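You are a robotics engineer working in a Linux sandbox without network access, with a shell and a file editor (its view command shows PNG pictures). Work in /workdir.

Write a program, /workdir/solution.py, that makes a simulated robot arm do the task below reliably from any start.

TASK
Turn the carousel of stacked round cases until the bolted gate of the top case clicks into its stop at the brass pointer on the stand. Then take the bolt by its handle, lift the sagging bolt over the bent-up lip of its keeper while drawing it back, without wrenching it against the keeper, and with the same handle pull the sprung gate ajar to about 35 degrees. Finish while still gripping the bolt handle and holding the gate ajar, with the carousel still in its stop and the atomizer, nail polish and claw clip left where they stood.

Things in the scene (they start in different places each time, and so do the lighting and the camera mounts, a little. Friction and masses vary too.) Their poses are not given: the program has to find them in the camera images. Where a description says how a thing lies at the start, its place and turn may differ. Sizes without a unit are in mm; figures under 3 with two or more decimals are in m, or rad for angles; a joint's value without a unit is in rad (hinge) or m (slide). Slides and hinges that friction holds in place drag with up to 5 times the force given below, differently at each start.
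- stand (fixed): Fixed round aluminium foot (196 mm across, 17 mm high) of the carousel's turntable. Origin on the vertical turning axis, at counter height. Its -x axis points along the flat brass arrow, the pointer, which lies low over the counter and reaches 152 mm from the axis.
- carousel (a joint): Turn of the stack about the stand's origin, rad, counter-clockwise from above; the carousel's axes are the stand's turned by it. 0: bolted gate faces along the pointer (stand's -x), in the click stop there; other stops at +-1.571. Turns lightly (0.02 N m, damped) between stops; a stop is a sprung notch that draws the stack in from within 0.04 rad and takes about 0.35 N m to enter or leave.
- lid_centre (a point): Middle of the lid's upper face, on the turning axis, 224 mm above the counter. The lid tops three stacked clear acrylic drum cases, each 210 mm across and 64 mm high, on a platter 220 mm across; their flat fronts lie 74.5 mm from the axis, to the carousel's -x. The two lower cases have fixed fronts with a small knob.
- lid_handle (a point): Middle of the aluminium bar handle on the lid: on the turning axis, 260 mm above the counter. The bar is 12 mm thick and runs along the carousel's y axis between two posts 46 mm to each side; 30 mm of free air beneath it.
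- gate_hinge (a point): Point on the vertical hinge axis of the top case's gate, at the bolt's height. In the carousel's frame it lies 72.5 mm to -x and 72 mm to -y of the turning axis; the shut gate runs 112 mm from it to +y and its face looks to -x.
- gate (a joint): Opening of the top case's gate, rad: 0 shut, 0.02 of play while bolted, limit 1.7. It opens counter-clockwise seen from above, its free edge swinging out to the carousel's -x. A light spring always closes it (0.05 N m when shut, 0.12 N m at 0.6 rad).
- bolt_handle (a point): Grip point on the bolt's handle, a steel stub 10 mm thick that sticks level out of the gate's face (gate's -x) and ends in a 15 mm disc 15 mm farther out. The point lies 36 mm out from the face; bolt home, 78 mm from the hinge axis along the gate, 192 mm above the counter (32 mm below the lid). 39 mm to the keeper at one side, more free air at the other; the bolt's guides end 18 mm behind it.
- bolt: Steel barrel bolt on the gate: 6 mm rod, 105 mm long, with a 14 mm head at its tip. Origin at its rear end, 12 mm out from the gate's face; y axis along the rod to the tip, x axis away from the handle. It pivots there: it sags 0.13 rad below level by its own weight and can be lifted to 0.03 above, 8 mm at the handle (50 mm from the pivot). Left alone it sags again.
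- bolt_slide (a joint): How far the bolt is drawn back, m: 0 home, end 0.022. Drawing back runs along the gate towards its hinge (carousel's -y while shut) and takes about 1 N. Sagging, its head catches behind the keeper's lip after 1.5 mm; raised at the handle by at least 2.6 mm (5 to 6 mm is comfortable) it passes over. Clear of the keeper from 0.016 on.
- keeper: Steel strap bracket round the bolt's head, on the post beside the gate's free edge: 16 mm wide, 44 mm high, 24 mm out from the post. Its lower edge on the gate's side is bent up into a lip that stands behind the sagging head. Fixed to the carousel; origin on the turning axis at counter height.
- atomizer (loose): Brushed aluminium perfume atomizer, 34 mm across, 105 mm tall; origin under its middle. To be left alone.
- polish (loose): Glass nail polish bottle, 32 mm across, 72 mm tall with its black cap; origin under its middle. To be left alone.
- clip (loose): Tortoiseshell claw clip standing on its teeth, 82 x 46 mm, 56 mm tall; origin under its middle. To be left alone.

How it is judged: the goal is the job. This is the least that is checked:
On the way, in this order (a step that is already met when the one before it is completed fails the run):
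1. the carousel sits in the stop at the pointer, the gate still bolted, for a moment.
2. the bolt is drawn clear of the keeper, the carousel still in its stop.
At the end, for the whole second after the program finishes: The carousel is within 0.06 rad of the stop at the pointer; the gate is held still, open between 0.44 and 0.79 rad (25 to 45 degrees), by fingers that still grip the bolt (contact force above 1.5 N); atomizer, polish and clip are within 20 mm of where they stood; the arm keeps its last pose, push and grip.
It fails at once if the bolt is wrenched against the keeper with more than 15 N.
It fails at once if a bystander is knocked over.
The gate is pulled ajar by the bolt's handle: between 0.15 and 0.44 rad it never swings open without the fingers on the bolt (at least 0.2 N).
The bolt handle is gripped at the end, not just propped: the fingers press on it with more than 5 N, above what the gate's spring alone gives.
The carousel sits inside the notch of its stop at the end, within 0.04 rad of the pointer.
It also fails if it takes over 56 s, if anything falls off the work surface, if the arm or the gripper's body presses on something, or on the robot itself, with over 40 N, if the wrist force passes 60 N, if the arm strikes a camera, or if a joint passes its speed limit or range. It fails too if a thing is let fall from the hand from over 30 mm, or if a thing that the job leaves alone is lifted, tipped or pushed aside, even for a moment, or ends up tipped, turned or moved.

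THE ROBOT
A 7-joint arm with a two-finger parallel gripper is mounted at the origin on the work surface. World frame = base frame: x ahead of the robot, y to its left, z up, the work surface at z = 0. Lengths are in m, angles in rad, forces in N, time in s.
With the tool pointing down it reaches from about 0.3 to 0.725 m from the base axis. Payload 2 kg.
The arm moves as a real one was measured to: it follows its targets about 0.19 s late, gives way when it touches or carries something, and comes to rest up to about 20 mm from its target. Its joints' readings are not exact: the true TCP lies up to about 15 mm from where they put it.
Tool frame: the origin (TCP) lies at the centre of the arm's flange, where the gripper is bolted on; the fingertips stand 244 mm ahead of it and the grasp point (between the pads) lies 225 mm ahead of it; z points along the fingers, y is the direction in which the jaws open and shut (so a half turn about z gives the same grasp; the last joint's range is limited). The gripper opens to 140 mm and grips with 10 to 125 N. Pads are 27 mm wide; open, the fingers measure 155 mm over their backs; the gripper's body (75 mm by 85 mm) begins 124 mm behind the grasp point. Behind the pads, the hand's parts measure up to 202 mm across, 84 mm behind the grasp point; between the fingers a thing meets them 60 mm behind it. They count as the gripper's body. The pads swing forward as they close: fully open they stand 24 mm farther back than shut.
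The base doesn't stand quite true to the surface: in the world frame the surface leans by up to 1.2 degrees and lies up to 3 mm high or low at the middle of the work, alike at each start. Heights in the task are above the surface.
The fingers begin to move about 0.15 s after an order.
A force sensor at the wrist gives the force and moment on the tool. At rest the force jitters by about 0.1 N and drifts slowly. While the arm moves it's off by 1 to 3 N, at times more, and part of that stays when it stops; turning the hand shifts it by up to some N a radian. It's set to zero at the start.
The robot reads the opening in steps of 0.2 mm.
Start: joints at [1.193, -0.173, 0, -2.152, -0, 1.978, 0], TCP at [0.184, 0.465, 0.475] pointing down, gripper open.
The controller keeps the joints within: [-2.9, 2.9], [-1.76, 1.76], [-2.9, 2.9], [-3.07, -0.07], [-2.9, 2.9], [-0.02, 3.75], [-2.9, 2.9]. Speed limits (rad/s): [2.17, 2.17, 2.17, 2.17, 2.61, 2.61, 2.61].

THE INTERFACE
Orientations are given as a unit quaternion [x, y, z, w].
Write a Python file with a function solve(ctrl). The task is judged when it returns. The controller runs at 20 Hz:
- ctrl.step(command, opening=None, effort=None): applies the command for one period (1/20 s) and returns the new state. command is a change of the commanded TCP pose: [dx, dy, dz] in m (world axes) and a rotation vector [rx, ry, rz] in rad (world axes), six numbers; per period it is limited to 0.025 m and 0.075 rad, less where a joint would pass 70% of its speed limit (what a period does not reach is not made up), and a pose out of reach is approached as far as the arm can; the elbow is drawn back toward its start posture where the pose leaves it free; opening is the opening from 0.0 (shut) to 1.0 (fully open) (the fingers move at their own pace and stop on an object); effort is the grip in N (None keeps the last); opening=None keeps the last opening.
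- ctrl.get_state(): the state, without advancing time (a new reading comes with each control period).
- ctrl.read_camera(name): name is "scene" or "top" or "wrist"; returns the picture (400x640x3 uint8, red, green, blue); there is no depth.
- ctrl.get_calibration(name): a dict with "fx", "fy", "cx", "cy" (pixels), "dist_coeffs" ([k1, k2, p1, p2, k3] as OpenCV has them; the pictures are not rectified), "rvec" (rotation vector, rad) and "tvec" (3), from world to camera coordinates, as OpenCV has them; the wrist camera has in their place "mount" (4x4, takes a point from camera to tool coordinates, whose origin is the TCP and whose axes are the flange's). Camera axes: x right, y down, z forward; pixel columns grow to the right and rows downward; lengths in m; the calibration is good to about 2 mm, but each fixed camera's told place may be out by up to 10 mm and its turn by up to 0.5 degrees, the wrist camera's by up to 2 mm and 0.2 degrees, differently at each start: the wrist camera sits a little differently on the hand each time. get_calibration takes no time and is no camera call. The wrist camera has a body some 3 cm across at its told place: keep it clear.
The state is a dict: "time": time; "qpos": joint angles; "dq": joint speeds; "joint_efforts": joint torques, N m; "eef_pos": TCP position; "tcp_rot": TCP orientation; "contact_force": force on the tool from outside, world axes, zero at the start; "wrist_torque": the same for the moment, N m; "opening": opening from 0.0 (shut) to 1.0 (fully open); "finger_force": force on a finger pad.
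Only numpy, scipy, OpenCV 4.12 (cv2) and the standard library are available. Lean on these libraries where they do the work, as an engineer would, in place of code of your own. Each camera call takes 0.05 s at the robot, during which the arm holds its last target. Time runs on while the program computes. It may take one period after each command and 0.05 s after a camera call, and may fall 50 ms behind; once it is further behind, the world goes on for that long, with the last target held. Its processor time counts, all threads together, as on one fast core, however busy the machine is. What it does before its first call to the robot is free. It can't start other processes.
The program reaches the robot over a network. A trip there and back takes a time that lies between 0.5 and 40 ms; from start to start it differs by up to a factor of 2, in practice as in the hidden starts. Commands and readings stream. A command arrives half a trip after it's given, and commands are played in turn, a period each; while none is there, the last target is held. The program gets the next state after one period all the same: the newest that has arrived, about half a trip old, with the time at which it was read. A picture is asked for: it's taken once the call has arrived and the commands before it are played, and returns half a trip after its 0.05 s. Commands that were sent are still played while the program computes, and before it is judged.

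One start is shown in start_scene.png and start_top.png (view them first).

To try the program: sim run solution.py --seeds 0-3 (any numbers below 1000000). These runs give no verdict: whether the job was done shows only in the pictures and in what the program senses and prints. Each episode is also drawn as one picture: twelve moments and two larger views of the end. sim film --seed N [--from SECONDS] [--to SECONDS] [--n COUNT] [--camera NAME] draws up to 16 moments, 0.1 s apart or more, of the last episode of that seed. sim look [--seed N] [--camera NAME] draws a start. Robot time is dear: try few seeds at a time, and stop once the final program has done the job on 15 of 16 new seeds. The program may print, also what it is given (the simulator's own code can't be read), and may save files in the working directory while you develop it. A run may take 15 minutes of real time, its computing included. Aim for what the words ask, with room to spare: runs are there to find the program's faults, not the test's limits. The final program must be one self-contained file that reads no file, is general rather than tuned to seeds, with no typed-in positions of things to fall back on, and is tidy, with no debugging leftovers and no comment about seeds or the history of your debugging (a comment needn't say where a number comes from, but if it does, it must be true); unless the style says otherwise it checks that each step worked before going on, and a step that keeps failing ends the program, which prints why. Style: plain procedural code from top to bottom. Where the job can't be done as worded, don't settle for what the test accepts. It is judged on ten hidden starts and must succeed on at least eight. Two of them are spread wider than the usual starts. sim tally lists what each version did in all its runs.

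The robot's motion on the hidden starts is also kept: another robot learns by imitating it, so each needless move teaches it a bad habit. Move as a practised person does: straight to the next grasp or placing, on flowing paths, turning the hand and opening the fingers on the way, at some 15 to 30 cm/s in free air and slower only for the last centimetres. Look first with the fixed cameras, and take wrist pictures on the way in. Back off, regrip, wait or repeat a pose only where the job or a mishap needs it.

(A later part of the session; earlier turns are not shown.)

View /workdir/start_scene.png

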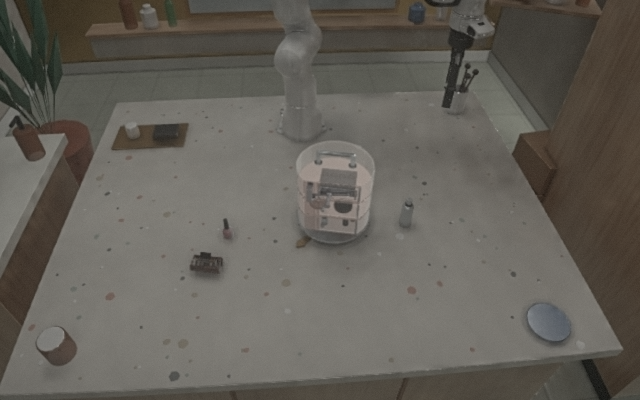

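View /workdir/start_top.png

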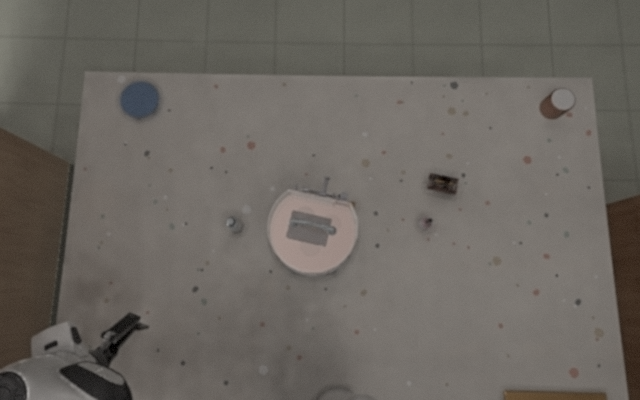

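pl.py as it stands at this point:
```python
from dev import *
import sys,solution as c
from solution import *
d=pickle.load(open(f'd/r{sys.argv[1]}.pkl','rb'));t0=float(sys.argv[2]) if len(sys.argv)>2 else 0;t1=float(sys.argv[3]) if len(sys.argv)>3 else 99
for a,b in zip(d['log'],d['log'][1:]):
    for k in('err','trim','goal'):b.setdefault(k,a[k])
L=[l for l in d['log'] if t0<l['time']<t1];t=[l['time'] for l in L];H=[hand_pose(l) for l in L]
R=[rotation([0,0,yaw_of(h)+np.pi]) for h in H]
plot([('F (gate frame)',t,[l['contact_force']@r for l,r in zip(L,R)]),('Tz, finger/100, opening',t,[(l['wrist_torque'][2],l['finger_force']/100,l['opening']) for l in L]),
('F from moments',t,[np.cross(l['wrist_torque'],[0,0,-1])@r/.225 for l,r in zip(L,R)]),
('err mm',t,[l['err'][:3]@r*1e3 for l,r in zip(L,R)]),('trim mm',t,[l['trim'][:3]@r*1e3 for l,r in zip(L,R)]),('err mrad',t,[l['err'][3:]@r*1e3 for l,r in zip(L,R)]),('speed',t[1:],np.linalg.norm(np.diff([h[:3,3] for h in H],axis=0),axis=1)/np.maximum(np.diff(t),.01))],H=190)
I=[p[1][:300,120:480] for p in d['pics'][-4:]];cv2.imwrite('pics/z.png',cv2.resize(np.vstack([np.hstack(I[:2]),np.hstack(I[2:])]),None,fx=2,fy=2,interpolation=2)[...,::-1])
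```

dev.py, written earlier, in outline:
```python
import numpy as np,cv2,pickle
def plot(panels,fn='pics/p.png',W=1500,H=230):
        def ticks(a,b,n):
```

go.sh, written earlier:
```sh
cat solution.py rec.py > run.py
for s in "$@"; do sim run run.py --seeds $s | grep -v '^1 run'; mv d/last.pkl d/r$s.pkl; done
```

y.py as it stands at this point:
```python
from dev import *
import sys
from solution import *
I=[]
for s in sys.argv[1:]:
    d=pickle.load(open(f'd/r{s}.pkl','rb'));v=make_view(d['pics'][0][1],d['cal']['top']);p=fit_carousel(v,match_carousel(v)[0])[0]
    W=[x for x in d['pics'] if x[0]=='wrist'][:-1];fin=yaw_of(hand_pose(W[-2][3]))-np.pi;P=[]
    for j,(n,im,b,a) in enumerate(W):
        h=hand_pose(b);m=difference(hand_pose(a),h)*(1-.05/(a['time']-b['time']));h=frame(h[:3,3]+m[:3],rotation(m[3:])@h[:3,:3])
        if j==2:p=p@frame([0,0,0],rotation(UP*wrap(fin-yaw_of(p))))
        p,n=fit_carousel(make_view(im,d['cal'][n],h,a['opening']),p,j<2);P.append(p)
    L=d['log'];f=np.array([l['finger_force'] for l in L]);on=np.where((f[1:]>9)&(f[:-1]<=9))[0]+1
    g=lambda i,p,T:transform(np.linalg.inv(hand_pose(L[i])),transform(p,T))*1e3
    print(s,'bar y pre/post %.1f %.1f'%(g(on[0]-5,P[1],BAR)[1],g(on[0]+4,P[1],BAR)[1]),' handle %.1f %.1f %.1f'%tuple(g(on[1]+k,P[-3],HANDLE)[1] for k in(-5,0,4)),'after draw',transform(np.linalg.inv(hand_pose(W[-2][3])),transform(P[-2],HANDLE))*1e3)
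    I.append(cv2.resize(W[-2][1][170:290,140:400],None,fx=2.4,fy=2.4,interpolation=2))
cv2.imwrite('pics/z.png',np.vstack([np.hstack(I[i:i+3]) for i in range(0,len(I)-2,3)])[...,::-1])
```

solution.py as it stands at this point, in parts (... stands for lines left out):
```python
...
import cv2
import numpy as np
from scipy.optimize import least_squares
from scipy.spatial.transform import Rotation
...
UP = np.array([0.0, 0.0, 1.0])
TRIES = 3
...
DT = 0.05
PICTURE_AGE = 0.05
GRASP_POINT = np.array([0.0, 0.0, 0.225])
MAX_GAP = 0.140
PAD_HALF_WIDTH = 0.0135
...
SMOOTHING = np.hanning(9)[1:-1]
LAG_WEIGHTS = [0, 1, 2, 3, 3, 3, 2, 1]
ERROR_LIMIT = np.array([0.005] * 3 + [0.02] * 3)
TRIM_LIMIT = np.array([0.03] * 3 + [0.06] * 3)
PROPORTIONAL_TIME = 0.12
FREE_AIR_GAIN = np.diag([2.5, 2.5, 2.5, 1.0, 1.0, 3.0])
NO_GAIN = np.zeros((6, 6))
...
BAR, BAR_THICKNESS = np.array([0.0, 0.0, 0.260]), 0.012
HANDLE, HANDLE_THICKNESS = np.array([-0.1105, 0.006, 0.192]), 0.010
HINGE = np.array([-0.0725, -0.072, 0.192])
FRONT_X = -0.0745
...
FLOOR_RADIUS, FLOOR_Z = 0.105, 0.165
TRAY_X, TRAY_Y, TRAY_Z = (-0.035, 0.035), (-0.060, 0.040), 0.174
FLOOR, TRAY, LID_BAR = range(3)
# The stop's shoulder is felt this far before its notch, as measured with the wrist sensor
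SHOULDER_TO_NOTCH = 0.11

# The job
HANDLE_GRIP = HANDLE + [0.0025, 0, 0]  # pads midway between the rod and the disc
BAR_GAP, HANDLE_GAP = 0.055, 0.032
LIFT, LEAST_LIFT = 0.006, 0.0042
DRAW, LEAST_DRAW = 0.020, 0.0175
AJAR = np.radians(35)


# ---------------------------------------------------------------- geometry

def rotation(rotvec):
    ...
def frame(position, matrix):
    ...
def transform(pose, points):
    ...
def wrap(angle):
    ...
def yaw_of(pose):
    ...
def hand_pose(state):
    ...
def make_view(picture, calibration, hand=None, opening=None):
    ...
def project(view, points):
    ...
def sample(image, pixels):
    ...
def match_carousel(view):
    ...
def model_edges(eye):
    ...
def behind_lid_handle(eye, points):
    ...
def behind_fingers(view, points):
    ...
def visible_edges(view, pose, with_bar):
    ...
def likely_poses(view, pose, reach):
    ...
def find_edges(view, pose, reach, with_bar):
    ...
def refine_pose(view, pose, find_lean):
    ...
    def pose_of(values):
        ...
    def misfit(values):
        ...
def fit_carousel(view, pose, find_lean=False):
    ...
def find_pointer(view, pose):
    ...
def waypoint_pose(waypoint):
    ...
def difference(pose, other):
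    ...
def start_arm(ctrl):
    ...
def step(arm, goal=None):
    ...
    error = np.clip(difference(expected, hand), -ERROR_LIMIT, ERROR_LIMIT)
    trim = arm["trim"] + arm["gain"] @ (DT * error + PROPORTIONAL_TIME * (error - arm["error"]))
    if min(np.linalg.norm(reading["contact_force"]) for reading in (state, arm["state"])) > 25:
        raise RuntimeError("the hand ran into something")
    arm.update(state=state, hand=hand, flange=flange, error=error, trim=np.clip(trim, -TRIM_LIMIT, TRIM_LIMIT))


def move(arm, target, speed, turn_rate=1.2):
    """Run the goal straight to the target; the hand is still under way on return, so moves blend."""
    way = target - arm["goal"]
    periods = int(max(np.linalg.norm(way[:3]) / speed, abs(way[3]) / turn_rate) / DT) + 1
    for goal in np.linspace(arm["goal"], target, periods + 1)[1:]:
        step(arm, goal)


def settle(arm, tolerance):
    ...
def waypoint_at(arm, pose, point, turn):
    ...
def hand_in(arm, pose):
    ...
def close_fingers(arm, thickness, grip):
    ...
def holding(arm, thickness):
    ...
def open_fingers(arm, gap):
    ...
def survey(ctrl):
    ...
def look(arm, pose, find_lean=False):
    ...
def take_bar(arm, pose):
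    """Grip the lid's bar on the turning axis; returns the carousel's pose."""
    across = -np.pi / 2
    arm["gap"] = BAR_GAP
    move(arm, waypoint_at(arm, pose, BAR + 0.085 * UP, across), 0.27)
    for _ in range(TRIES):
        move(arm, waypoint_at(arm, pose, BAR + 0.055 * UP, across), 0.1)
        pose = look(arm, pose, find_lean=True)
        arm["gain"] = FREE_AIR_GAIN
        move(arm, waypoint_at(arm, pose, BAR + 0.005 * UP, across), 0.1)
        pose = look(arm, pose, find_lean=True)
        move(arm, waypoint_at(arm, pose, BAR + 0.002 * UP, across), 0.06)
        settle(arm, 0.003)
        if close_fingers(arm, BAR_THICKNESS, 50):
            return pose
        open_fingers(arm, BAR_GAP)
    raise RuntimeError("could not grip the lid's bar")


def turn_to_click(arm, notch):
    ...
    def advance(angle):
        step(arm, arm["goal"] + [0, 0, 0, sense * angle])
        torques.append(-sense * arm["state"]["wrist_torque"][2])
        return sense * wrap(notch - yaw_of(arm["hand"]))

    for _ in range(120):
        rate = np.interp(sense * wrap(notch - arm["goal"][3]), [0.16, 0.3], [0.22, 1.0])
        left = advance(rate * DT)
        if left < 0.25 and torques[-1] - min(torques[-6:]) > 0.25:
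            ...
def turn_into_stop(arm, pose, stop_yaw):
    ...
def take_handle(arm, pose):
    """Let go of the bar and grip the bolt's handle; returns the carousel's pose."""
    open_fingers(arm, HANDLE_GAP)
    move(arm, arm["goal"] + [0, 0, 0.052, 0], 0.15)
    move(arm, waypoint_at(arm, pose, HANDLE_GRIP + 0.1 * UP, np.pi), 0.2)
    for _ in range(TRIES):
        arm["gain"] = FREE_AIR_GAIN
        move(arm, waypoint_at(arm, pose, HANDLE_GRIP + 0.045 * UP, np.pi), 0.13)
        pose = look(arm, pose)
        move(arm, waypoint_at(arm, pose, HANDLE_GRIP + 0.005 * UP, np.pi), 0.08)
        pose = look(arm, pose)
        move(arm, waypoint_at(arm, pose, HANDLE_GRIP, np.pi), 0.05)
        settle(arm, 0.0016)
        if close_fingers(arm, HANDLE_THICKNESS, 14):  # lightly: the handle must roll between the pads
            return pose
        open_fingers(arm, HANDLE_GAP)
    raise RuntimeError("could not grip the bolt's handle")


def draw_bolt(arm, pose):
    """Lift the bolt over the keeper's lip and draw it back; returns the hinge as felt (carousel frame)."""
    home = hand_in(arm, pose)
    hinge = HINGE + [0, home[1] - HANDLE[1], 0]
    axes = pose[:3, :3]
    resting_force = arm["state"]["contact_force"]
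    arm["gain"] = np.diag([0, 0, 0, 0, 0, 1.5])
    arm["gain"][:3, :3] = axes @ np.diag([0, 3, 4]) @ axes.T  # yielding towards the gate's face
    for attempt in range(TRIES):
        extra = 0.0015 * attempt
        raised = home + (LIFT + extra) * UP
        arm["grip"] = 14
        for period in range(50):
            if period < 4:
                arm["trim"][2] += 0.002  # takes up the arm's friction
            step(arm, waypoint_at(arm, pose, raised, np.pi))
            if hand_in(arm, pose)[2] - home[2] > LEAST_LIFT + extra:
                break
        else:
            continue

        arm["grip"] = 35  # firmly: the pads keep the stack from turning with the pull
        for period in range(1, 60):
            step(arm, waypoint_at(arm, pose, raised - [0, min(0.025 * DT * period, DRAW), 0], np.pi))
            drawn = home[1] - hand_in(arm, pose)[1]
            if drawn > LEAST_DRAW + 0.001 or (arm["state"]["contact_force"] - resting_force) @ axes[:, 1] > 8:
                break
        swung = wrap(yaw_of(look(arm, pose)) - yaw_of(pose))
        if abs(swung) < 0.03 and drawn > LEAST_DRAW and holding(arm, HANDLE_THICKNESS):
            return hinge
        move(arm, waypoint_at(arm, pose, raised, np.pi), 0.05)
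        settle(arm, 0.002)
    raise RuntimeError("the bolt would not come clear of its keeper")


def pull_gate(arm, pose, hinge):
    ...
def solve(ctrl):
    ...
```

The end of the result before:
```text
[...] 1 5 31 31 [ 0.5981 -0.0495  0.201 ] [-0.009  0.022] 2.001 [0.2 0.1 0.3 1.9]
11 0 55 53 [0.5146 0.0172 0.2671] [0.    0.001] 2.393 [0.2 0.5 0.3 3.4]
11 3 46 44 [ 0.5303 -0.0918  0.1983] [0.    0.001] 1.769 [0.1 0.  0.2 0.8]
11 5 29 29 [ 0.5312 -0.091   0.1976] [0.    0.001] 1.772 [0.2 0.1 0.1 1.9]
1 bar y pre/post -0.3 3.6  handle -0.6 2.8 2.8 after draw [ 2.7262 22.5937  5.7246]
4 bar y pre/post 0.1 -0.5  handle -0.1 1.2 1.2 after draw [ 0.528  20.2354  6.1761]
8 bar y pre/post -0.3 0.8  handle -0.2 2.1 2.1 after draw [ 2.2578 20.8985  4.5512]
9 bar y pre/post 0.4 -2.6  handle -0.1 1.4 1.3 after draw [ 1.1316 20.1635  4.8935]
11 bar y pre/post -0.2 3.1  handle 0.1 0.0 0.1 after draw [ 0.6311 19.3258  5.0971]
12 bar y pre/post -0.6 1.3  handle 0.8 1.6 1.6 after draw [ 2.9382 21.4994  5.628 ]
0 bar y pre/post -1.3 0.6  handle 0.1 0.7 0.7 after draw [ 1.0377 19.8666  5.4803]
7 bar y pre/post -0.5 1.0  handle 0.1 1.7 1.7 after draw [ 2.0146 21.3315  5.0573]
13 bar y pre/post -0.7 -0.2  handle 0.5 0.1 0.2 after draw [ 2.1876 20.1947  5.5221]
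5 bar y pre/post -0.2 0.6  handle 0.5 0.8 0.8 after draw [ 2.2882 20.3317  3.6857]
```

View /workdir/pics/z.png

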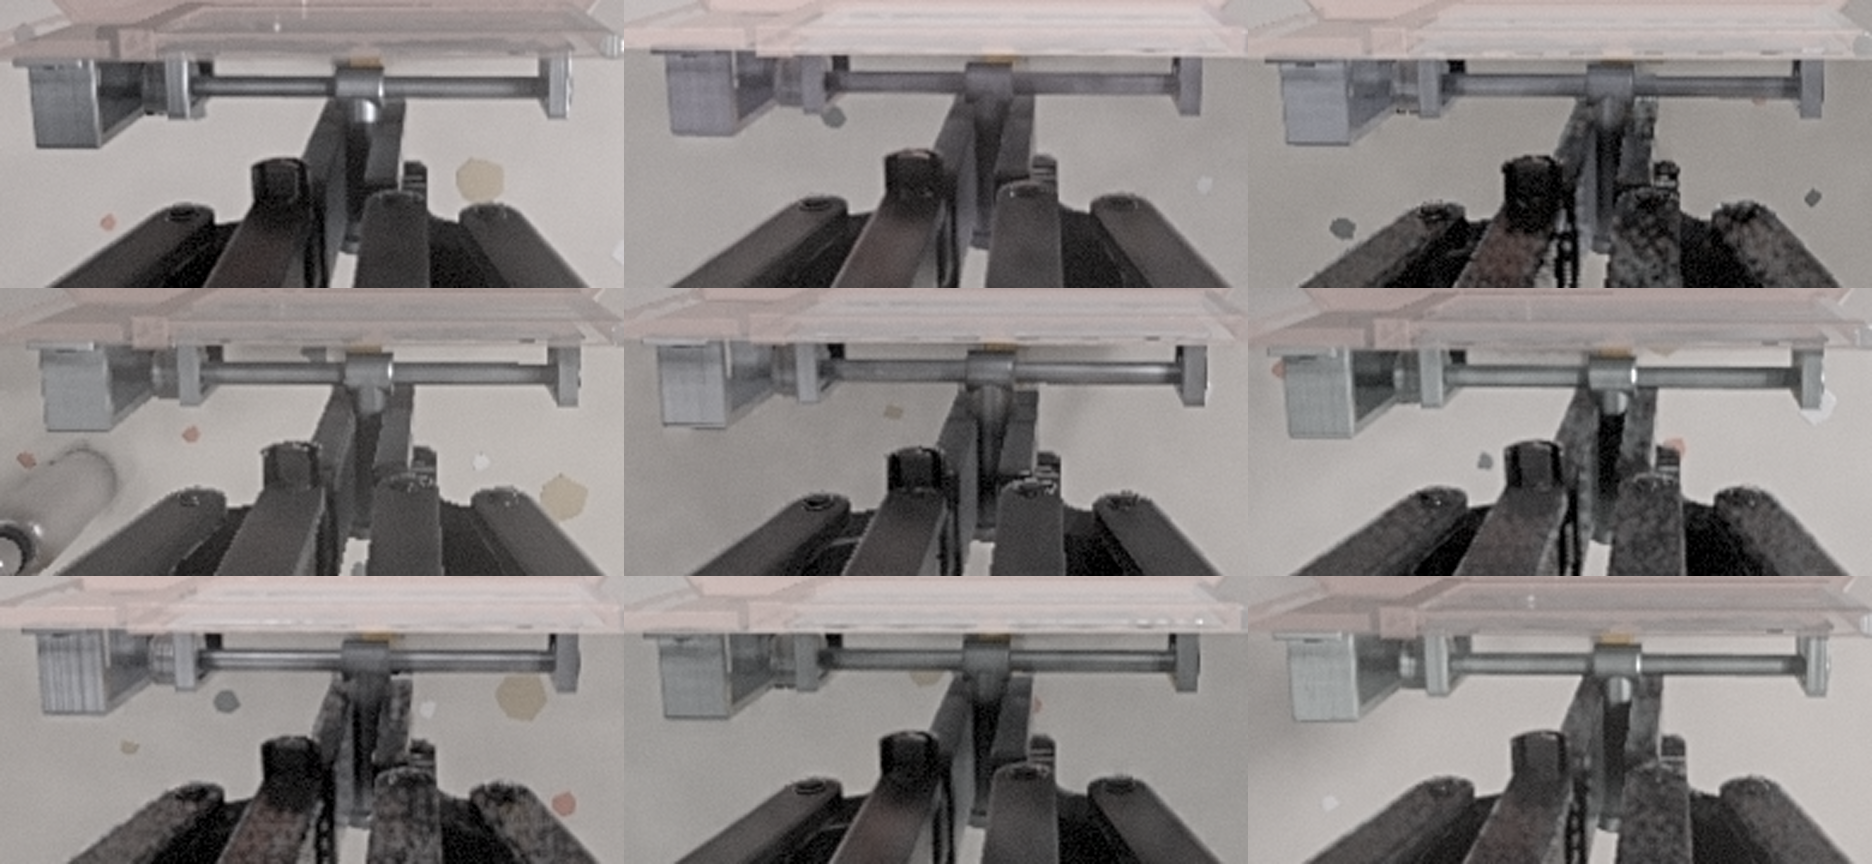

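```bash
cd /workdir; python3 - <<'E'
s=open('solution.py').read()
def rp(a,b):
    global s
    assert a in s,a
    s=s.replace(a,b)
i=s.index("        extra = 0.0015");j=s.index("        swung =")
s=s[:i]+'''        lift = LIFT + 0.0015 * attempt
        raised, slide = home + lift * UP, 0.0
        arm["grip"] = LIGHT_GRIP
        for period in range(90):
            if period < 4:
                arm["trim"][2] += 0.002  # takes up the arm's friction
            step(arm, waypoint_at(arm, pose, raised - [0, slide, 0], np.pi))
            _, drawn, lifted = (hand_in(arm, pose) - home) * [1, -1, 1]
            if lifted > lift - 0.003:
                slide = min(slide + 0.025 * DT, DRAW)
            if lifted > lift - 0.0015:
                arm["grip"] = FIRM_GRIP
            snagged = (arm["state"]["contact_force"] - resting_force) @ axes[:, 1] > SNAG_FORCE
            if snagged or drawn > LEAST_DRAW + 0.001:
                break
'''+s[j:]
rp("LIFT, LEAST_LIFT = 0.006, 0.0042\n","""BAR_GRIP = 50
LIGHT_GRIP = 14  # lets the handle roll between the pads as the bolt pivots
FIRM_GRIP = 35  # keeps the stack from turning with the pull
LIFT = 0.006
""")
rp("AJAR = np","SNAG_FORCE = 7\nAJAR = np")
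rp("BAR_THICKNESS, 50)","BAR_THICKNESS, BAR_GRIP)")
rp("HANDLE_THICKNESS, 14):  # lightly: the handle must roll between the pads","HANDLE_THICKNESS, LIGHT_GRIP):")
rp("HANDLE_GRIP","HANDLE_HOLD")
rp("turn_rate=1.2","turn_rate=1.35")
rp("left < 0.25 and","left < 0.21 and")
rp("raised, np.pi), 0.05)","raised, np.pi), 0.15)")
open('solution.py','w').write(s)
f=s.replace("lift = LIFT + 0.0015 * attempt","lift = LIFT + 0.0015 * attempt if attempt else 0.0").replace("if period < 4:","if period < 4 and attempt:").replace("        if abs(swung) <","        print('try',attempt,snagged,drawn,lifted,swung)\n        if abs(swung) <")
open('fault.py','w').write(f+open('rec.py').read())
E
sim run fault.py --seeds 14; mv d/last.pkl d/r14.pkl; sh go.sh 2 15; python3 pl.py 14 10
```

View /workdir/pics/p.png

```text
seed 14: stopped at 17.18 s: the program stopped with an error, or used up its computing time (17.18 s, 0.08 s of it while the program computed)
  peaks (forces smoothed over 0.04 s; joint_speed as a share of its limit): {'wrist_N': 11.69, 'joint_speed': 0.45}
  printed:
    Traceback (most recent call last):
      File "/workdir/fault.py", line 564, in solve
        try:_solve(P())
            ~~~~~~^^^^^
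      File "/workdir/fault.py", line 536, in solve
        hinge = draw_bolt(arm, pose)
      File "/workdir/fault.py", line 579, in draw
        t=arm['state']['time'];h=hand_in(arm,p);r=D(arm,p);print('grip',((h-HANDLE_GRIP)*1e3).round(1),'drawn',((hand_in(arm,p)-h)*1e3).round(1),'t %.1f-%.1f'%(t,arm['state']['time']));return r
                                                                            ^^^^^^^^^^^
    NameError: name 'HANDLE_GRIP' is not defined. Did you mean: 'HANDLE_GAP'?
    xy [0.56 0.07] turn -0.95 ptr 2.030 click 2.012 t 4.2-7.2
    try 0 True 0.0060765124324903 -2.4745614522841963e-05 0.05744247952981585
    try 1 False 0.018909808344807932 0.008992162051575436 -0.000963720022399972
    2.987/58 2.991/55 2.978/74 2.979/59 2.010/52 2.016/40 2.073/32 2.015/36
seed 14 drawn, picture: /workdir/pics/film_33_14.png
1 run
seed 2: stopped at 14.24 s: the program stopped with an error, or used up its computing time (14.24 s, 0.07 s of it while the program computed)
  peaks (forces smoothed over 0.04 s; joint_speed as a share of its limit): {'wrist_N': 7.22, 'joint_speed': 0.44}
  printed:
    Traceback (most recent call last):
      File "/workdir/run.py", line 563, in solve
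        try:_solve(P())
            ~~~~~~^^^^^
      File "/workdir/run.py", line 535, in solve
        hinge = draw_bolt(arm, pose)
      File "/workdir/run.py", line 578, in draw
        t=arm['state']['time'];h=hand_in(arm,p);r=D(arm,p);print('grip',((h-HANDLE_GRIP)*1e3).round(1),'drawn',((hand_in(arm,p)-h)*1e3).round(1),'t %.1f-%.1f'%(t,arm['state']['time']));return r
                                                                            ^^^^^^^^^^^
    NameError: name 'HANDLE_GRIP' is not defined. Did you mean: 'HANDLE_GAP'?
    xy [ 0.59 -0.02] turn -0.94 ptr 2.061 click 2.060 t 4.7-7.2
    3.023/60 3.006/61 2.998/71 2.999/63 2.060/52 2.060/37 2.061/36
seed 2 drawn, picture: /workdir/pics/film_34_2.png
seed 15: stopped at 14.41 s: the program stopped with an error, or used up its computing time (14.41 s, 0.07 s of it while the program computed)
  peaks (forces smoothed over 0.04 s; joint_speed as a share of its limit): {'wrist_N': 9.84, 'joint_speed': 0.45}
  printed:
    Traceback (most recent call last):
      File "/workdir/run.py", line 563, in solve
        try:_solve(P())
            ~~~~~~^^^^^
      File "/workdir/run.py", line 535, in solve
        hinge = draw_bolt(arm, pose)
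      File "/workdir/run.py", line 578, in draw
        t=arm['state']['time'];h=hand_in(arm,p);r=D(arm,p);print('grip',((h-HANDLE_GRIP)*1e3).round(1),'drawn',((hand_in(arm,p)-h)*1e3).round(1),'t %.1f-%.1f'%(t,arm['state']['time']));return r
                                                                            ^^^^^^^^^^^
    NameError: name 'HANDLE_GRIP' is not defined. Did you mean: 'HANDLE_GAP'?
    xy [0.53 0.11] turn -0.95 ptr 1.586 click 1.619 t 4.2-7.0
    2.556/56 2.514/60 2.526/53 2.533/54 1.616/46 1.624/39 1.623/28
seed 15 drawn, picture: /workdir/pics/film_35_15.png
```

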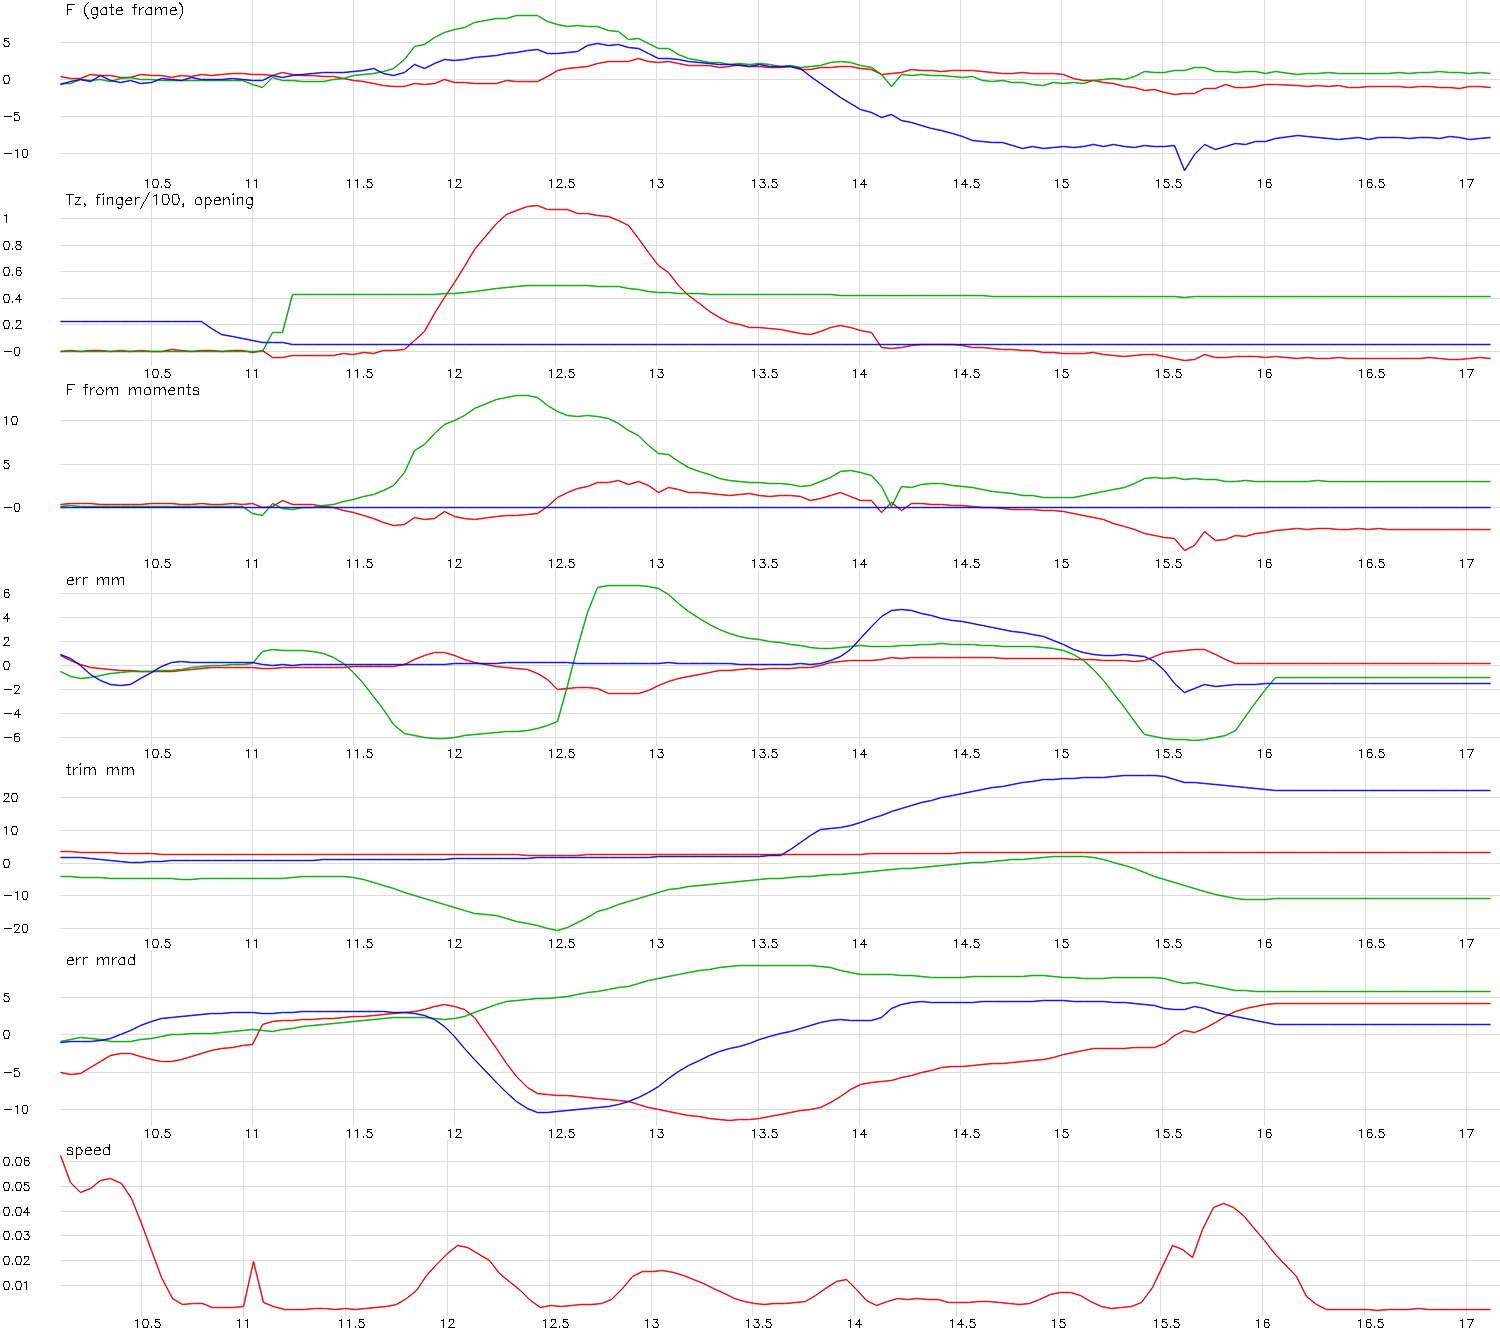

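```bash
cd /workdir; sed -i 's/HANDLE_GRIP/HANDLE_HOLD/' rec.py; sed -i '/^        arm\["grip"\] = LIGHT_GRIP$/d; s/LIFT + 0.0015 \* attempt/LIFT + 0.001 * attempt/' solution.py; python3 - <<'E'
from dev import *
for s in(2,15):
    L=pickle.load(open(f'd/r{s}.pkl','rb'))['log']
    for l in sorted(L,key=lambda l:-np.linalg.norm(l['contact_force']))[:3]:print(s,l['time'],l['contact_force'],l['finger_force'])
    print([(round(l['time'],1),round(float(l['eef_pos'][2])*1e3,1)) for l in L[-70:-20:4]])
E
awk 'length>120' solution.py; sed -n 50,600p solution.py
```

```text
2 12.625 [-1.7816 -2.9784 -6.8886] 42.45705485343933
2 12.575 [-1.3893 -2.5651 -6.9249] 42.48705983161926
2 12.675 [-1.8599 -3.0177 -6.5751] 42.47911870479584
[(10.7, 428.1), (10.9, 427.5), (11.1, 427.4), (11.3, 427.4), (11.5, 427.6), (11.7, 428.5), (11.9, 429.2), (12.1, 432.2), (12.3, 433.1), (12.5, 433.3), (12.7, 434.1), (12.9, 433.9), (13.1, 433.6)]
15 5.4583 [-8.6082  1.2794  4.6481] 50.43197760125622
15 5.5583 [-8.2452  1.6734  4.5349] 50.41682431823574
15 5.3083 [-8.1333  1.2526  4.8324] 50.45932112261653
[(10.8, 422.0), (11.0, 421.4), (11.2, 421.5), (11.4, 421.5), (11.6, 421.7), (11.8, 422.6), (12.0, 423.7), (12.2, 425.7), (12.4, 426.8), (12.6, 427.4), (12.8, 427.6), (13.0, 427.5), (13.2, 427.4)]
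FIRM_GRIP = 35  # keeps the stack from turning with the pull
LIFT = 0.006
DRAW, LEAST_DRAW = 0.020, 0.0175
SNAG_FORCE = 7
AJAR = np.radians(35)


# ---------------------------------------------------------------- geometry

def rotation(rotvec):
    return cv2.Rodrigues(np.array(rotvec, float))[0]


def frame(position, matrix):
    pose = np.eye(4)
    pose[:3, :3], pose[:3, 3] = matrix, position
    return pose


def transform(pose, points):
    return np.asarray(points) @ pose[:3, :3].T + pose[:3, 3]


def wrap(angle):
    return (angle + np.pi) % (2 * np.pi) - np.pi


def yaw_of(pose):
    return np.arctan2(pose[1, 0], pose[0, 0])


def hand_pose(state):
    """Pose of the grasp point, with the tool's axes."""
    matrix = Rotation.from_quat(state["tcp_rot"]).as_matrix()
    return frame(state["eef_pos"] + matrix @ GRASP_POINT, matrix)


# ---------------------------------------------------------------- vision

def make_view(picture, calibration, hand=None, opening=None):
    """A picture as log colour ratios, which lighting hardly changes, with its camera."""
    if hand is None:
        camera = np.linalg.inv(frame(calibration["tvec"], rotation(calibration["rvec"])))
    else:
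        camera = hand @ frame(-GRASP_POINT, np.eye(3)) @ calibration["mount"]
    red, green, blue = cv2.split(cv2.log(cv2.GaussianBlur(picture.astype(np.float32), (0, 0), 0.8) + 5))
    pink, yellow = red - green, green - blue
    return {"camera": camera, "calibration": calibration, "hand": hand, "opening": opening, "red": red,
            "pink": pink - np.median(pink[::8, ::8]), "yellow": yellow - np.median(yellow[::8, ::8])}


def project(view, points):
    cal = view["calibration"]
    local = (points - view["camera"][:3, 3]) @ view["camera"][:3, :3]
    ray = local[..., :2] / local[..., 2:]
    r2 = np.sum(ray ** 2, axis=-1, keepdims=True)
    k1, k2 = cal["dist_coeffs"][:2]
    return ray * (1 + r2 * (k1 + r2 * k2)) * [cal["fx"], cal["fy"]] + [cal["cx"], cal["cy"]]


def sample(image, pixels):
    return cv2.remap(image, pixels.astype(np.float32), None, cv2.INTER_CUBIC, borderMode=cv2.BORDER_REPLICATE)


def match_carousel(view):
    """Rough pose and match score, from the D-shaped pink floor seen from above."""
    cell, half = 0.004, 32
    xs, ys = np.arange(0.15, 0.95, cell), np.arange(-0.5, 0.5, cell)
    plan = sample(view["pink"], project(view, np.stack(np.meshgrid(xs, ys, FLOOR_Z), -1)[:, :, 0]))
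    x, y = np.meshgrid(*[np.arange(-half, half + 1) * cell] * 2)
    tray = (TRAY_X[0] < x) & (x < TRAY_X[1]) & (TRAY_Y[0] < y) & (y < TRAY_Y[1])
    floor = ((np.hypot(x, y) < FLOOR_RADIUS) & (x > FRONT_X) & ~tray).astype(np.float32)
    matches = []
    for degrees in range(0, 360, 8):
        template = cv2.warpAffine(floor, cv2.getRotationMatrix2D((half, half), -degrees, 1), floor.shape)
        _, score, _, (col, row) = cv2.minMaxLoc(cv2.matchTemplate(plan, template, cv2.TM_CCOEFF_NORMED))
        matches.append((score, xs[col + half], ys[row + half], np.radians(degrees)))
    score, x, y, yaw = max(matches)
    return frame([x, y, 0], rotation([0, 0, yaw])), score


def model_edges(eye):
    """Points, tangents and kinds of the carousel's outlines as seen from `eye`."""
    angle = np.linspace(-2.1, 2.1, 40)
    radial = np.c_[np.cos(angle), np.sin(angle), np.zeros_like(angle)]
    edges = [(radial * FLOOR_RADIUS + [0, 0, FLOOR_Z], np.cross([0, 0, 1], radial), FLOOR)]
    corners = np.array([[TRAY_X[i], TRAY_Y[j], TRAY_Z] for i, j in [(0, 0), (0, 1), (1, 1), (1, 0), (0, 0)]])
    lines = [(a, b, TRAY) for a, b in zip(corners, corners[1:])]
    half = np.array([0, 0.045, 0])
    side = np.cross(half, eye - BAR)
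    side *= BAR_THICKNESS / 2 / np.linalg.norm(side)
    lines += [(BAR + side + half, BAR + side - half, LID_BAR), (BAR - side - half, BAR - side + half, LID_BAR)]
    along = np.linspace(0.12, 0.88, 10)[:, None]
    edges += [(a + along * (b - a), np.tile((b - a) / np.linalg.norm(b - a), (10, 1)), kind) for a, b, kind in lines]
    points, tangents, kinds = zip(*edges)
    return np.vstack(points), np.vstack(tangents), np.repeat(kinds, [len(p) for p in points])


def behind_lid_handle(eye, points):
    """Which points (carousel frame) the lid's bar and its two posts hide."""
    hidden = np.zeros(len(points), bool)
    for height, inner in [(BAR[2], 0.0), (0.243, 0.037), (0.226, 0.034)]:
        x, y, _ = np.abs(eye + (points - eye) * (height - eye[2]) / (points[:, 2:] - eye[2])).T
        hidden |= (x < 0.011) & (y >= inner) & (y < 0.058) & (points[:, 2] < 0.22)
    return hidden


def behind_fingers(view, points):
    """Which points the fingers hide from the wrist camera."""
    to_hand = np.linalg.inv(view["hand"])
    eye = transform(to_hand, view["camera"][:3, 3])
    rays = transform(to_hand, points) - eye
    hidden = np.zeros(len(points), bool)
    for side in (-PAD_HALF_WIDTH, PAD_HALF_WIDTH):
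        share = (side - eye[0]) / rays[:, 0]
        crossing = eye + rays * share[:, None]
        outward = np.abs(crossing[:, 1]) - view["opening"] * MAX_GAP / 2
        back = 0.035 - crossing[:, 2]
        hidden |= (share > 0) & (share < 1.1) & (back > 0) & (outward > -0.003) & (outward < 0.012 + 0.5 * back)
    return hidden


def visible_edges(view, pose, with_bar):
    """The model's edge points that are in plain view, with their pixels, image normals and kinds."""
    eye = transform(np.linalg.inv(pose), view["camera"][:3, 3])
    points, tangents, kinds = model_edges(eye)
    pixels = project(view, transform(pose, points))
    normals = (project(view, transform(pose, points + 0.001 * tangents)) - pixels) @ [[0, 1], [-1, 0]]
    normals /= np.linalg.norm(normals, axis=1, keepdims=True)
    visible = np.all((pixels > 8) & (pixels < np.array(view["red"].shape[::-1]) - 8), axis=1)
    visible &= ~behind_lid_handle(eye, points) & ((kinds != LID_BAR) | with_bar)
    if view["hand"] is not None:
        visible &= ~behind_fingers(view, transform(pose, points))
    if not visible.any():
        raise RuntimeError("the carousel is out of view")
    return points[visible], pixels[visible], normals[visible], kinds[visible]


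def likely_poses(view, pose, reach):
    """The pose slid sideways, by up to `reach` pixels, to the few places where its outline fits best."""
    _, pixels, normals, _ = visible_edges(view, pose, False)
    smooth = cv2.GaussianBlur(view["pink"], (0, 0), reach / 20)
    slopes = [cv2.Sobel(smooth, -1, *order, scale=1 / 8) for order in [(1, 0), (0, 1)]]
    votes = np.zeros((2 * reach + 1, 2 * reach + 1))
    for pixel, normal in zip(pixels, normals):
        right, down = [cv2.getRectSubPix(slope, votes.shape, tuple(pixel)) for slope in slopes]
        votes -= np.clip(normal[0] * right + normal[1] * down, -0.01, 0.01)
    peaks = np.argwhere((votes == cv2.dilate(votes, np.ones((5, 5)))) & (votes >= votes.max() - 0.2 * np.ptp(votes)))
    shifts = np.array(sorted(peaks, key=lambda peak: -votes[tuple(peak)]))[:3, ::-1] - reach
    origin, *moved = project(view, transform(pose, FLOOR_Z * UP) + [[0, 0, 0], [0.01, 0, 0], [0, 0.01, 0]])
    return [frame([x, y, 0], np.eye(3)) @ pose for x, y in 0.01 * shifts @ np.linalg.inv(moved - origin)]


def find_edges(view, pose, reach, with_bar):
    """Search `reach` pixels across each model edge; returns the points found, their pixels and normals."""
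    points, pixels, normals, kinds = visible_edges(view, pose, with_bar)
    offsets = np.linspace(-reach, reach, 33)
    across = normals[:, None]
    probes = pixels[:, None] + across * offsets[:, None]
    pink, red = [sample(view[key], probes - across) - sample(view[key], probes + across) for key in ("pink", "red")]
    contrast = np.where((kinds == TRAY)[:, None], pink / 0.012 + red / 0.05, pink / 0.008)
    best = offsets[contrast.argmax(axis=1)]
    found = (contrast.max(axis=1) > 1) & (np.abs(best) < reach)
    return points[found], (pixels + normals * best[:, None])[found], normals[found]


def refine_pose(view, pose, find_lean):
    """Refine the pose on ever nearer edges; returns it and the number of edge points that agree.

    The lean shows only in the bar's parallax, and is left as it is unless `find_lean` is set.
    """
    from_afar = view["hand"] is None
    pivot = HANDLE[2] * UP
    start = np.r_[transform(pose, pivot), -pose[1, 2], pose[0, 2], yaw_of(pose)]
    lean = 0.01 if find_lean else 0.0002
    freedom = [1, 1, 0.001 if from_afar else 0.02, lean, lean, 10]

    def pose_of(values):
        matrix = rotation([values[3], values[4], 0]) @ rotation([0, 0, values[5]])
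        return frame(values[:3] - matrix @ pivot, matrix)

    def misfit(values):
        gaps = np.sum((project(view, transform(pose_of(values), points)) - pixels) * normals, axis=1)
        return np.r_[gaps, (values - start) / freedom]

    values = start
    for reach in (4, 3, 2) if from_afar else (8, 5, 3):
        points, pixels, normals = find_edges(view, pose_of(values), reach, find_lean)
        values = least_squares(misfit, values, loss="soft_l1", f_scale=reach / 8, x_scale="jac", max_nfev=8).x
    return pose_of(values), np.sum(np.abs(misfit(values)[:-6]) < 1.2)


def fit_carousel(view, pose, find_lean=False):
    """The best fit near the expected pose, and the number of edge points that agree with it."""
    starts = likely_poses(view, pose, 16 if view["hand"] is None else 40)
    return max((refine_pose(view, start, find_lean) for start in starts), key=lambda fit: fit[1])


def find_pointer(view, pose):
    """Heading of the brass pointer about the carousel's axis, and how yellow it is."""
    headings = np.radians(np.arange(-180, 180, 0.5))
    radius, heading = np.meshgrid(np.linspace(0.125, 0.148, 8), headings)
    ring = np.stack([radius * np.cos(heading), radius * np.sin(heading), np.full_like(radius, 0.004)], -1)
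    yellow = sample(view["yellow"], project(view, ring + pose[:3, 3])).mean(axis=1)
    yellow -= np.median(yellow)
    offsets = wrap(headings - headings[yellow.argmax()])
    weights = np.maximum(yellow - yellow.max() / 2, 0) * (np.abs(offsets) < 0.2)
    return headings[yellow.argmax()] + np.average(offsets, weights=weights), yellow.max()


# ---------------------------------------------------------------- motion
# A waypoint is [x, y, z, yaw] of the grasp point, with the fingers pointing down.

def waypoint_pose(waypoint):
    return frame(waypoint[:3], rotation([0, 0, waypoint[3]]) @ np.diag([1.0, -1.0, -1.0]))


def difference(pose, other):
    """Shift and rotation vector that take `other` to `pose`."""
    return np.r_[pose[:3, 3] - other[:3, 3], Rotation.from_matrix(pose[:3, :3] @ other[:3, :3].T).as_rotvec()]


def start_arm(ctrl):
    state = ctrl.get_state()
    hand = hand_pose(state)
    here = np.r_[hand[:3, 3], yaw_of(hand)]
    return {"ctrl": ctrl, "state": state, "hand": hand, "flange": frame(state["eef_pos"], hand[:3, :3]),
            "goal": here, "goals": [here] * len(SMOOTHING), "sent": [here] * len(LAG_WEIGHTS),
            "error": np.zeros(6), "trim": np.zeros(6), "gain": NO_GAIN, "gap": MAX_GAP, "grip": None}


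def step(arm, goal=None):
    """Command one period towards the goal waypoint, then update the trim from how the hand follows."""
    if goal is not None:
        arm["goal"] = np.array(goal)
    arm["goals"] = [arm["goal"]] + arm["goals"][:-1]
    arm["sent"] = [np.average(arm["goals"], axis=0, weights=SMOOTHING)] + arm["sent"][:-1]
    wanted = waypoint_pose(arm["sent"][0])
    matrix = rotation(arm["trim"][3:]) @ wanted[:3, :3]
    flange = frame(wanted[:3, 3] + arm["trim"][:3] - matrix @ GRASP_POINT, matrix)
    state = arm["ctrl"].step(difference(flange, arm["flange"]), arm["gap"] / MAX_GAP, arm["grip"])
    hand = hand_pose(state)
    expected = waypoint_pose(np.average(arm["sent"], axis=0, weights=LAG_WEIGHTS))
    error = np.clip(difference(expected, hand), -ERROR_LIMIT, ERROR_LIMIT)
    trim = arm["trim"] + arm["gain"] @ (DT * error + PROPORTIONAL_TIME * (error - arm["error"]))
    if min(np.linalg.norm(reading["contact_force"]) for reading in (state, arm["state"])) > 25:
        raise RuntimeError("the hand ran into something")
    arm.update(state=state, hand=hand, flange=flange, error=error, trim=np.clip(trim, -TRIM_LIMIT, TRIM_LIMIT))


def move(arm, target, speed, turn_rate=1.35):
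    """Run the goal straight to the target; the hand is still under way on return, so moves blend."""
    way = target - arm["goal"]
    periods = int(max(np.linalg.norm(way[:3]) / speed, abs(way[3]) / turn_rate) / DT) + 1
    for goal in np.linspace(arm["goal"], target, periods + 1)[1:]:
        step(arm, goal)


def settle(arm, tolerance):
    """Let the hand arrive at its goal, for at most a second and a half."""
    for _ in range(30):
        before = arm["hand"][:3, 3]
        step(arm)
        now = arm["hand"][:3, 3]
        miss = now - arm["goal"][:3]
        if np.hypot(*miss[:2]) < tolerance and abs(miss[2]) < 0.004 and np.linalg.norm(now - before) < 0.02 * DT:
            return


def waypoint_at(arm, pose, point, turn):
    """Waypoint at a point of the carousel, the hand turned by `turn` from the carousel's axes."""
    yaw = arm["goal"][3]
    return np.r_[transform(pose, point), yaw + wrap(yaw_of(pose) + turn - yaw)]


def hand_in(arm, pose):
    """Where the grasp point is in the carousel's frame."""
    return transform(np.linalg.inv(pose), arm["hand"][:3, 3])


def close_fingers(arm, thickness, grip):
    """Close, gently for the last millimetres; tells whether a thing of that thickness is held."""
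    arm["grip"] = grip
    while arm["gap"] > thickness - 0.002:
        arm["gap"] -= np.clip(arm["gap"] - thickness - 0.008, 0.002, 0.01)
        step(arm)
    arm["gap"], arm["gain"] = 0.0, NO_GAIN
    for _ in range(20):
        step(arm)
        if arm["state"]["finger_force"] > 0.7 * grip:
            break
    return holding(arm, thickness)


def holding(arm, thickness):
    return arm["state"]["finger_force"] > 8 and abs(arm["state"]["opening"] * MAX_GAP - thickness + 0.002) < 0.0045


def open_fingers(arm, gap):
    arm["gap"] = gap
    for _ in range(4):
        step(arm)


# ---------------------------------------------------------------- the job

def survey(ctrl):
    """The carousel's pose, and its yaw when the gate faces the pointer, from the fixed cameras."""
    for _ in range(TRIES):
        top, scene = [make_view(ctrl.read_camera(name), ctrl.get_calibration(name)) for name in ("top", "scene")]
        pose, score = match_carousel(top)
        pose, top_edges = fit_carousel(top, pose)
        # Axis and pointer are taken from the same picture, so that the camera's error cancels.
        seen, scene_edges = fit_carousel(scene, pose)
        heading, yellowness = find_pointer(scene, seen)
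        if score > 0.5 and min(top_edges, scene_edges) >= 25 and yellowness > 0.06:
            return pose, heading + np.pi
    raise RuntimeError("the fixed cameras do not show the carousel and its pointer")


def look(arm, pose, find_lean=False):
    """The carousel's pose from a wrist picture, which may be taken on the move."""
    ctrl = arm["ctrl"]
    for _ in range(TRIES):
        before = ctrl.get_state()
        picture = ctrl.read_camera("wrist")
        after = ctrl.get_state()
        arm["sent"] = arm["sent"][:1] + arm["sent"][:-1]
        hand = hand_pose(before)
        moved = difference(hand_pose(after), hand) * (1 - PICTURE_AGE / max(after["time"] - before["time"], DT))
        hand = frame(hand[:3, 3] + moved[:3], rotation(moved[3:]) @ hand[:3, :3])
        view = make_view(picture, ctrl.get_calibration("wrist"), hand, after["opening"])
        seen, edges = fit_carousel(view, pose, find_lean)
        if edges >= (40 if find_lean else 18):  # only part of the stack is in view from the bolt's handle
            return seen
    raise RuntimeError("the wrist camera does not show the carousel")


def take_bar(arm, pose):
    """Grip the lid's bar on the turning axis; returns the carousel's pose."""
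    across = -np.pi / 2
    arm["gap"] = BAR_GAP
    move(arm, waypoint_at(arm, pose, BAR + 0.085 * UP, across), 0.27)
    for _ in range(TRIES):
        move(arm, waypoint_at(arm, pose, BAR + 0.055 * UP, across), 0.1)
        pose = look(arm, pose, find_lean=True)
        arm["gain"] = FREE_AIR_GAIN
        move(arm, waypoint_at(arm, pose, BAR + 0.005 * UP, across), 0.1)
        pose = look(arm, pose, find_lean=True)
        move(arm, waypoint_at(arm, pose, BAR + 0.002 * UP, across), 0.06)
        settle(arm, 0.003)
        if close_fingers(arm, BAR_THICKNESS, BAR_GRIP):
            return pose
        open_fingers(arm, BAR_GAP)
    raise RuntimeError("could not grip the lid's bar")


def turn_to_click(arm, notch):
    """Turn towards the hand yaw `notch`, over the stop's shoulder; tells whether the far wall was felt."""
    sense = np.sign(wrap(notch - yaw_of(arm["hand"])))
    torques = []

    def advance(angle):
        step(arm, arm["goal"] + [0, 0, 0, sense * angle])
        torques.append(-sense * arm["state"]["wrist_torque"][2])
        return sense * wrap(notch - yaw_of(arm["hand"]))

    for _ in range(120):
        rate = np.interp(sense * wrap(notch - arm["goal"][3]), [0.16, 0.3], [0.22, 1.0])
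        left = advance(rate * DT)
        if left < 0.21 and torques[-1] - min(torques[-6:]) > 0.25:
            break
        if left < -0.2:
            return False
    else:
        return False

    notch = yaw_of(arm["hand"]) + sense * SHOULDER_TO_NOTCH
    torques.clear()
    advance(sense * wrap(notch - arm["goal"][3]))
    for _ in range(50):
        left = advance(0.05 * DT)
        if left < 0.04 and torques[-1] - min(torques) > 0.08:
            return True
        if left < -0.05:
            break
    return False


def turn_into_stop(arm, pose, stop_yaw):
    """Turn the gripped stack into the stop at the pointer; returns its pose there."""
    start = yaw_of(arm["hand"])
    notch = start + wrap(stop_yaw - yaw_of(pose))
    for _ in range(TRIES):
        offset = wrap(arm["goal"][3] - notch)
        if abs(offset) < 0.2:  # the click can only be told with a run-up
            move(arm, arm["goal"] + [0, 0, 0, np.copysign(0.3, offset) - offset], 0.1, 0.5)
            for _ in range(10):
                step(arm)
        if turn_to_click(arm, notch):
            arm["goal"] = arm["goal"] + [0, 0, 0, wrap(yaw_of(arm["hand"]) - arm["goal"][3]) / 2]
            return pose @ frame([0, 0, 0], rotation(UP * wrap(yaw_of(arm["hand"]) - start)))
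    raise RuntimeError("the stop's click was not felt at the pointer")


def take_handle(arm, pose):
    """Let go of the bar and grip the bolt's handle; returns the carousel's pose."""
    open_fingers(arm, HANDLE_GAP)
    move(arm, arm["goal"] + [0, 0, 0.052, 0], 0.15)
    move(arm, waypoint_at(arm, pose, HANDLE_HOLD + 0.1 * UP, np.pi), 0.2)
    for _ in range(TRIES):
        arm["gain"] = FREE_AIR_GAIN
        move(arm, waypoint_at(arm, pose, HANDLE_HOLD + 0.045 * UP, np.pi), 0.13)
        pose = look(arm, pose)
        move(arm, waypoint_at(arm, pose, HANDLE_HOLD + 0.005 * UP, np.pi), 0.08)
        pose = look(arm, pose)
        move(arm, waypoint_at(arm, pose, HANDLE_HOLD, np.pi), 0.05)
        settle(arm, 0.0016)
        if close_fingers(arm, HANDLE_THICKNESS, LIGHT_GRIP):
            return pose
        open_fingers(arm, HANDLE_GAP)
    raise RuntimeError("could not grip the bolt's handle")


def draw_bolt(arm, pose):
    """Lift the bolt over the keeper's lip and draw it back; returns the hinge as felt (carousel frame)."""
    home = hand_in(arm, pose)
    hinge = HINGE + [0, home[1] - HANDLE[1], 0]
    axes = pose[:3, :3]
    resting_force = arm["state"]["contact_force"]
    arm["gain"] = np.diag([0, 0, 0, 0, 0, 1.5])
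    arm["gain"][:3, :3] = axes @ np.diag([0, 3, 4]) @ axes.T  # yielding towards the gate's face
    for attempt in range(TRIES):
        lift = LIFT + 0.001 * attempt
        raised, slide = home + lift * UP, 0.0
        for period in range(90):
            if period < 4:
                arm["trim"][2] += 0.002  # takes up the arm's friction
            step(arm, waypoint_at(arm, pose, raised - [0, slide, 0], np.pi))
            _, drawn, lifted = (hand_in(arm, pose) - home) * [1, -1, 1]
            if lifted > lift - 0.003:
                slide = min(slide + 0.025 * DT, DRAW)
            if lifted > lift - 0.0015:
                arm["grip"] = FIRM_GRIP
            snagged = (arm["state"]["contact_force"] - resting_force) @ axes[:, 1] > SNAG_FORCE
            if snagged or drawn > LEAST_DRAW + 0.001:
                break
        swung = wrap(yaw_of(look(arm, pose)) - yaw_of(pose))
        if abs(swung) < 0.03 and drawn > LEAST_DRAW and holding(arm, HANDLE_THICKNESS):
            return hinge
        move(arm, waypoint_at(arm, pose, raised, np.pi), 0.15)
        settle(arm, 0.002)
    raise RuntimeError("the bolt would not come clear of its keeper")


def pull_gate(arm, pose, hinge):
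    """Lead the handle round the hinge, the hand turning with the gate."""
    spoke = transform(np.linalg.inv(pose), arm["goal"][:3]) - hinge
    resting_force = arm["state"]["contact_force"]
    arm["gain"] = np.diag([2.0, 2.0, 2.0, 0, 0, 1.0])
    for angle in np.linspace(0, AJAR, 26):
        step(arm, waypoint_at(arm, pose, hinge + rotation(UP * angle) @ spoke, np.pi + angle))
        if np.linalg.norm((arm["state"]["contact_force"] - resting_force)[:2]) > 10:
            raise RuntimeError("the gate does not swing")
    for _ in range(10):
        step(arm)


def solve(ctrl):
    try:
        pose, stop_yaw = survey(ctrl)
        arm = start_arm(ctrl)
        for _ in range(TRIES):
            pose = take_bar(arm, pose)
            pose = turn_into_stop(arm, pose, stop_yaw)
            clicked_yaw = yaw_of(pose)
            pose = take_handle(arm, pose)
            if abs(wrap(yaw_of(pose) - clicked_yaw)) < 0.045:
                break
            open_fingers(arm, HANDLE_GAP)
            move(arm, arm["goal"] + [0, 0, 0.14, 0], 0.2)
        else:
            raise RuntimeError("the carousel does not stay in its stop")

        hinge = draw_bolt(arm, pose)
        pull_gate(arm, pose, hinge)

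        seen = look(arm, pose)
        gate = np.degrees(wrap(yaw_of(arm["hand"]) - yaw_of(seen) - np.pi))
        if abs(wrap(yaw_of(seen) - yaw_of(pose))) > 0.035:
            raise RuntimeError("the carousel left its stop while the gate was pulled")
        if not holding(arm, HANDLE_THICKNESS) or not 28 < gate < 42:
            raise RuntimeError("the gate is not held ajar by the bolt's handle")
        print(f"Done: the carousel is in its stop and the gate is held {gate:.0f} degrees ajar.")
    except RuntimeError as reason:
        print(f"Stopped: {reason}.")
```

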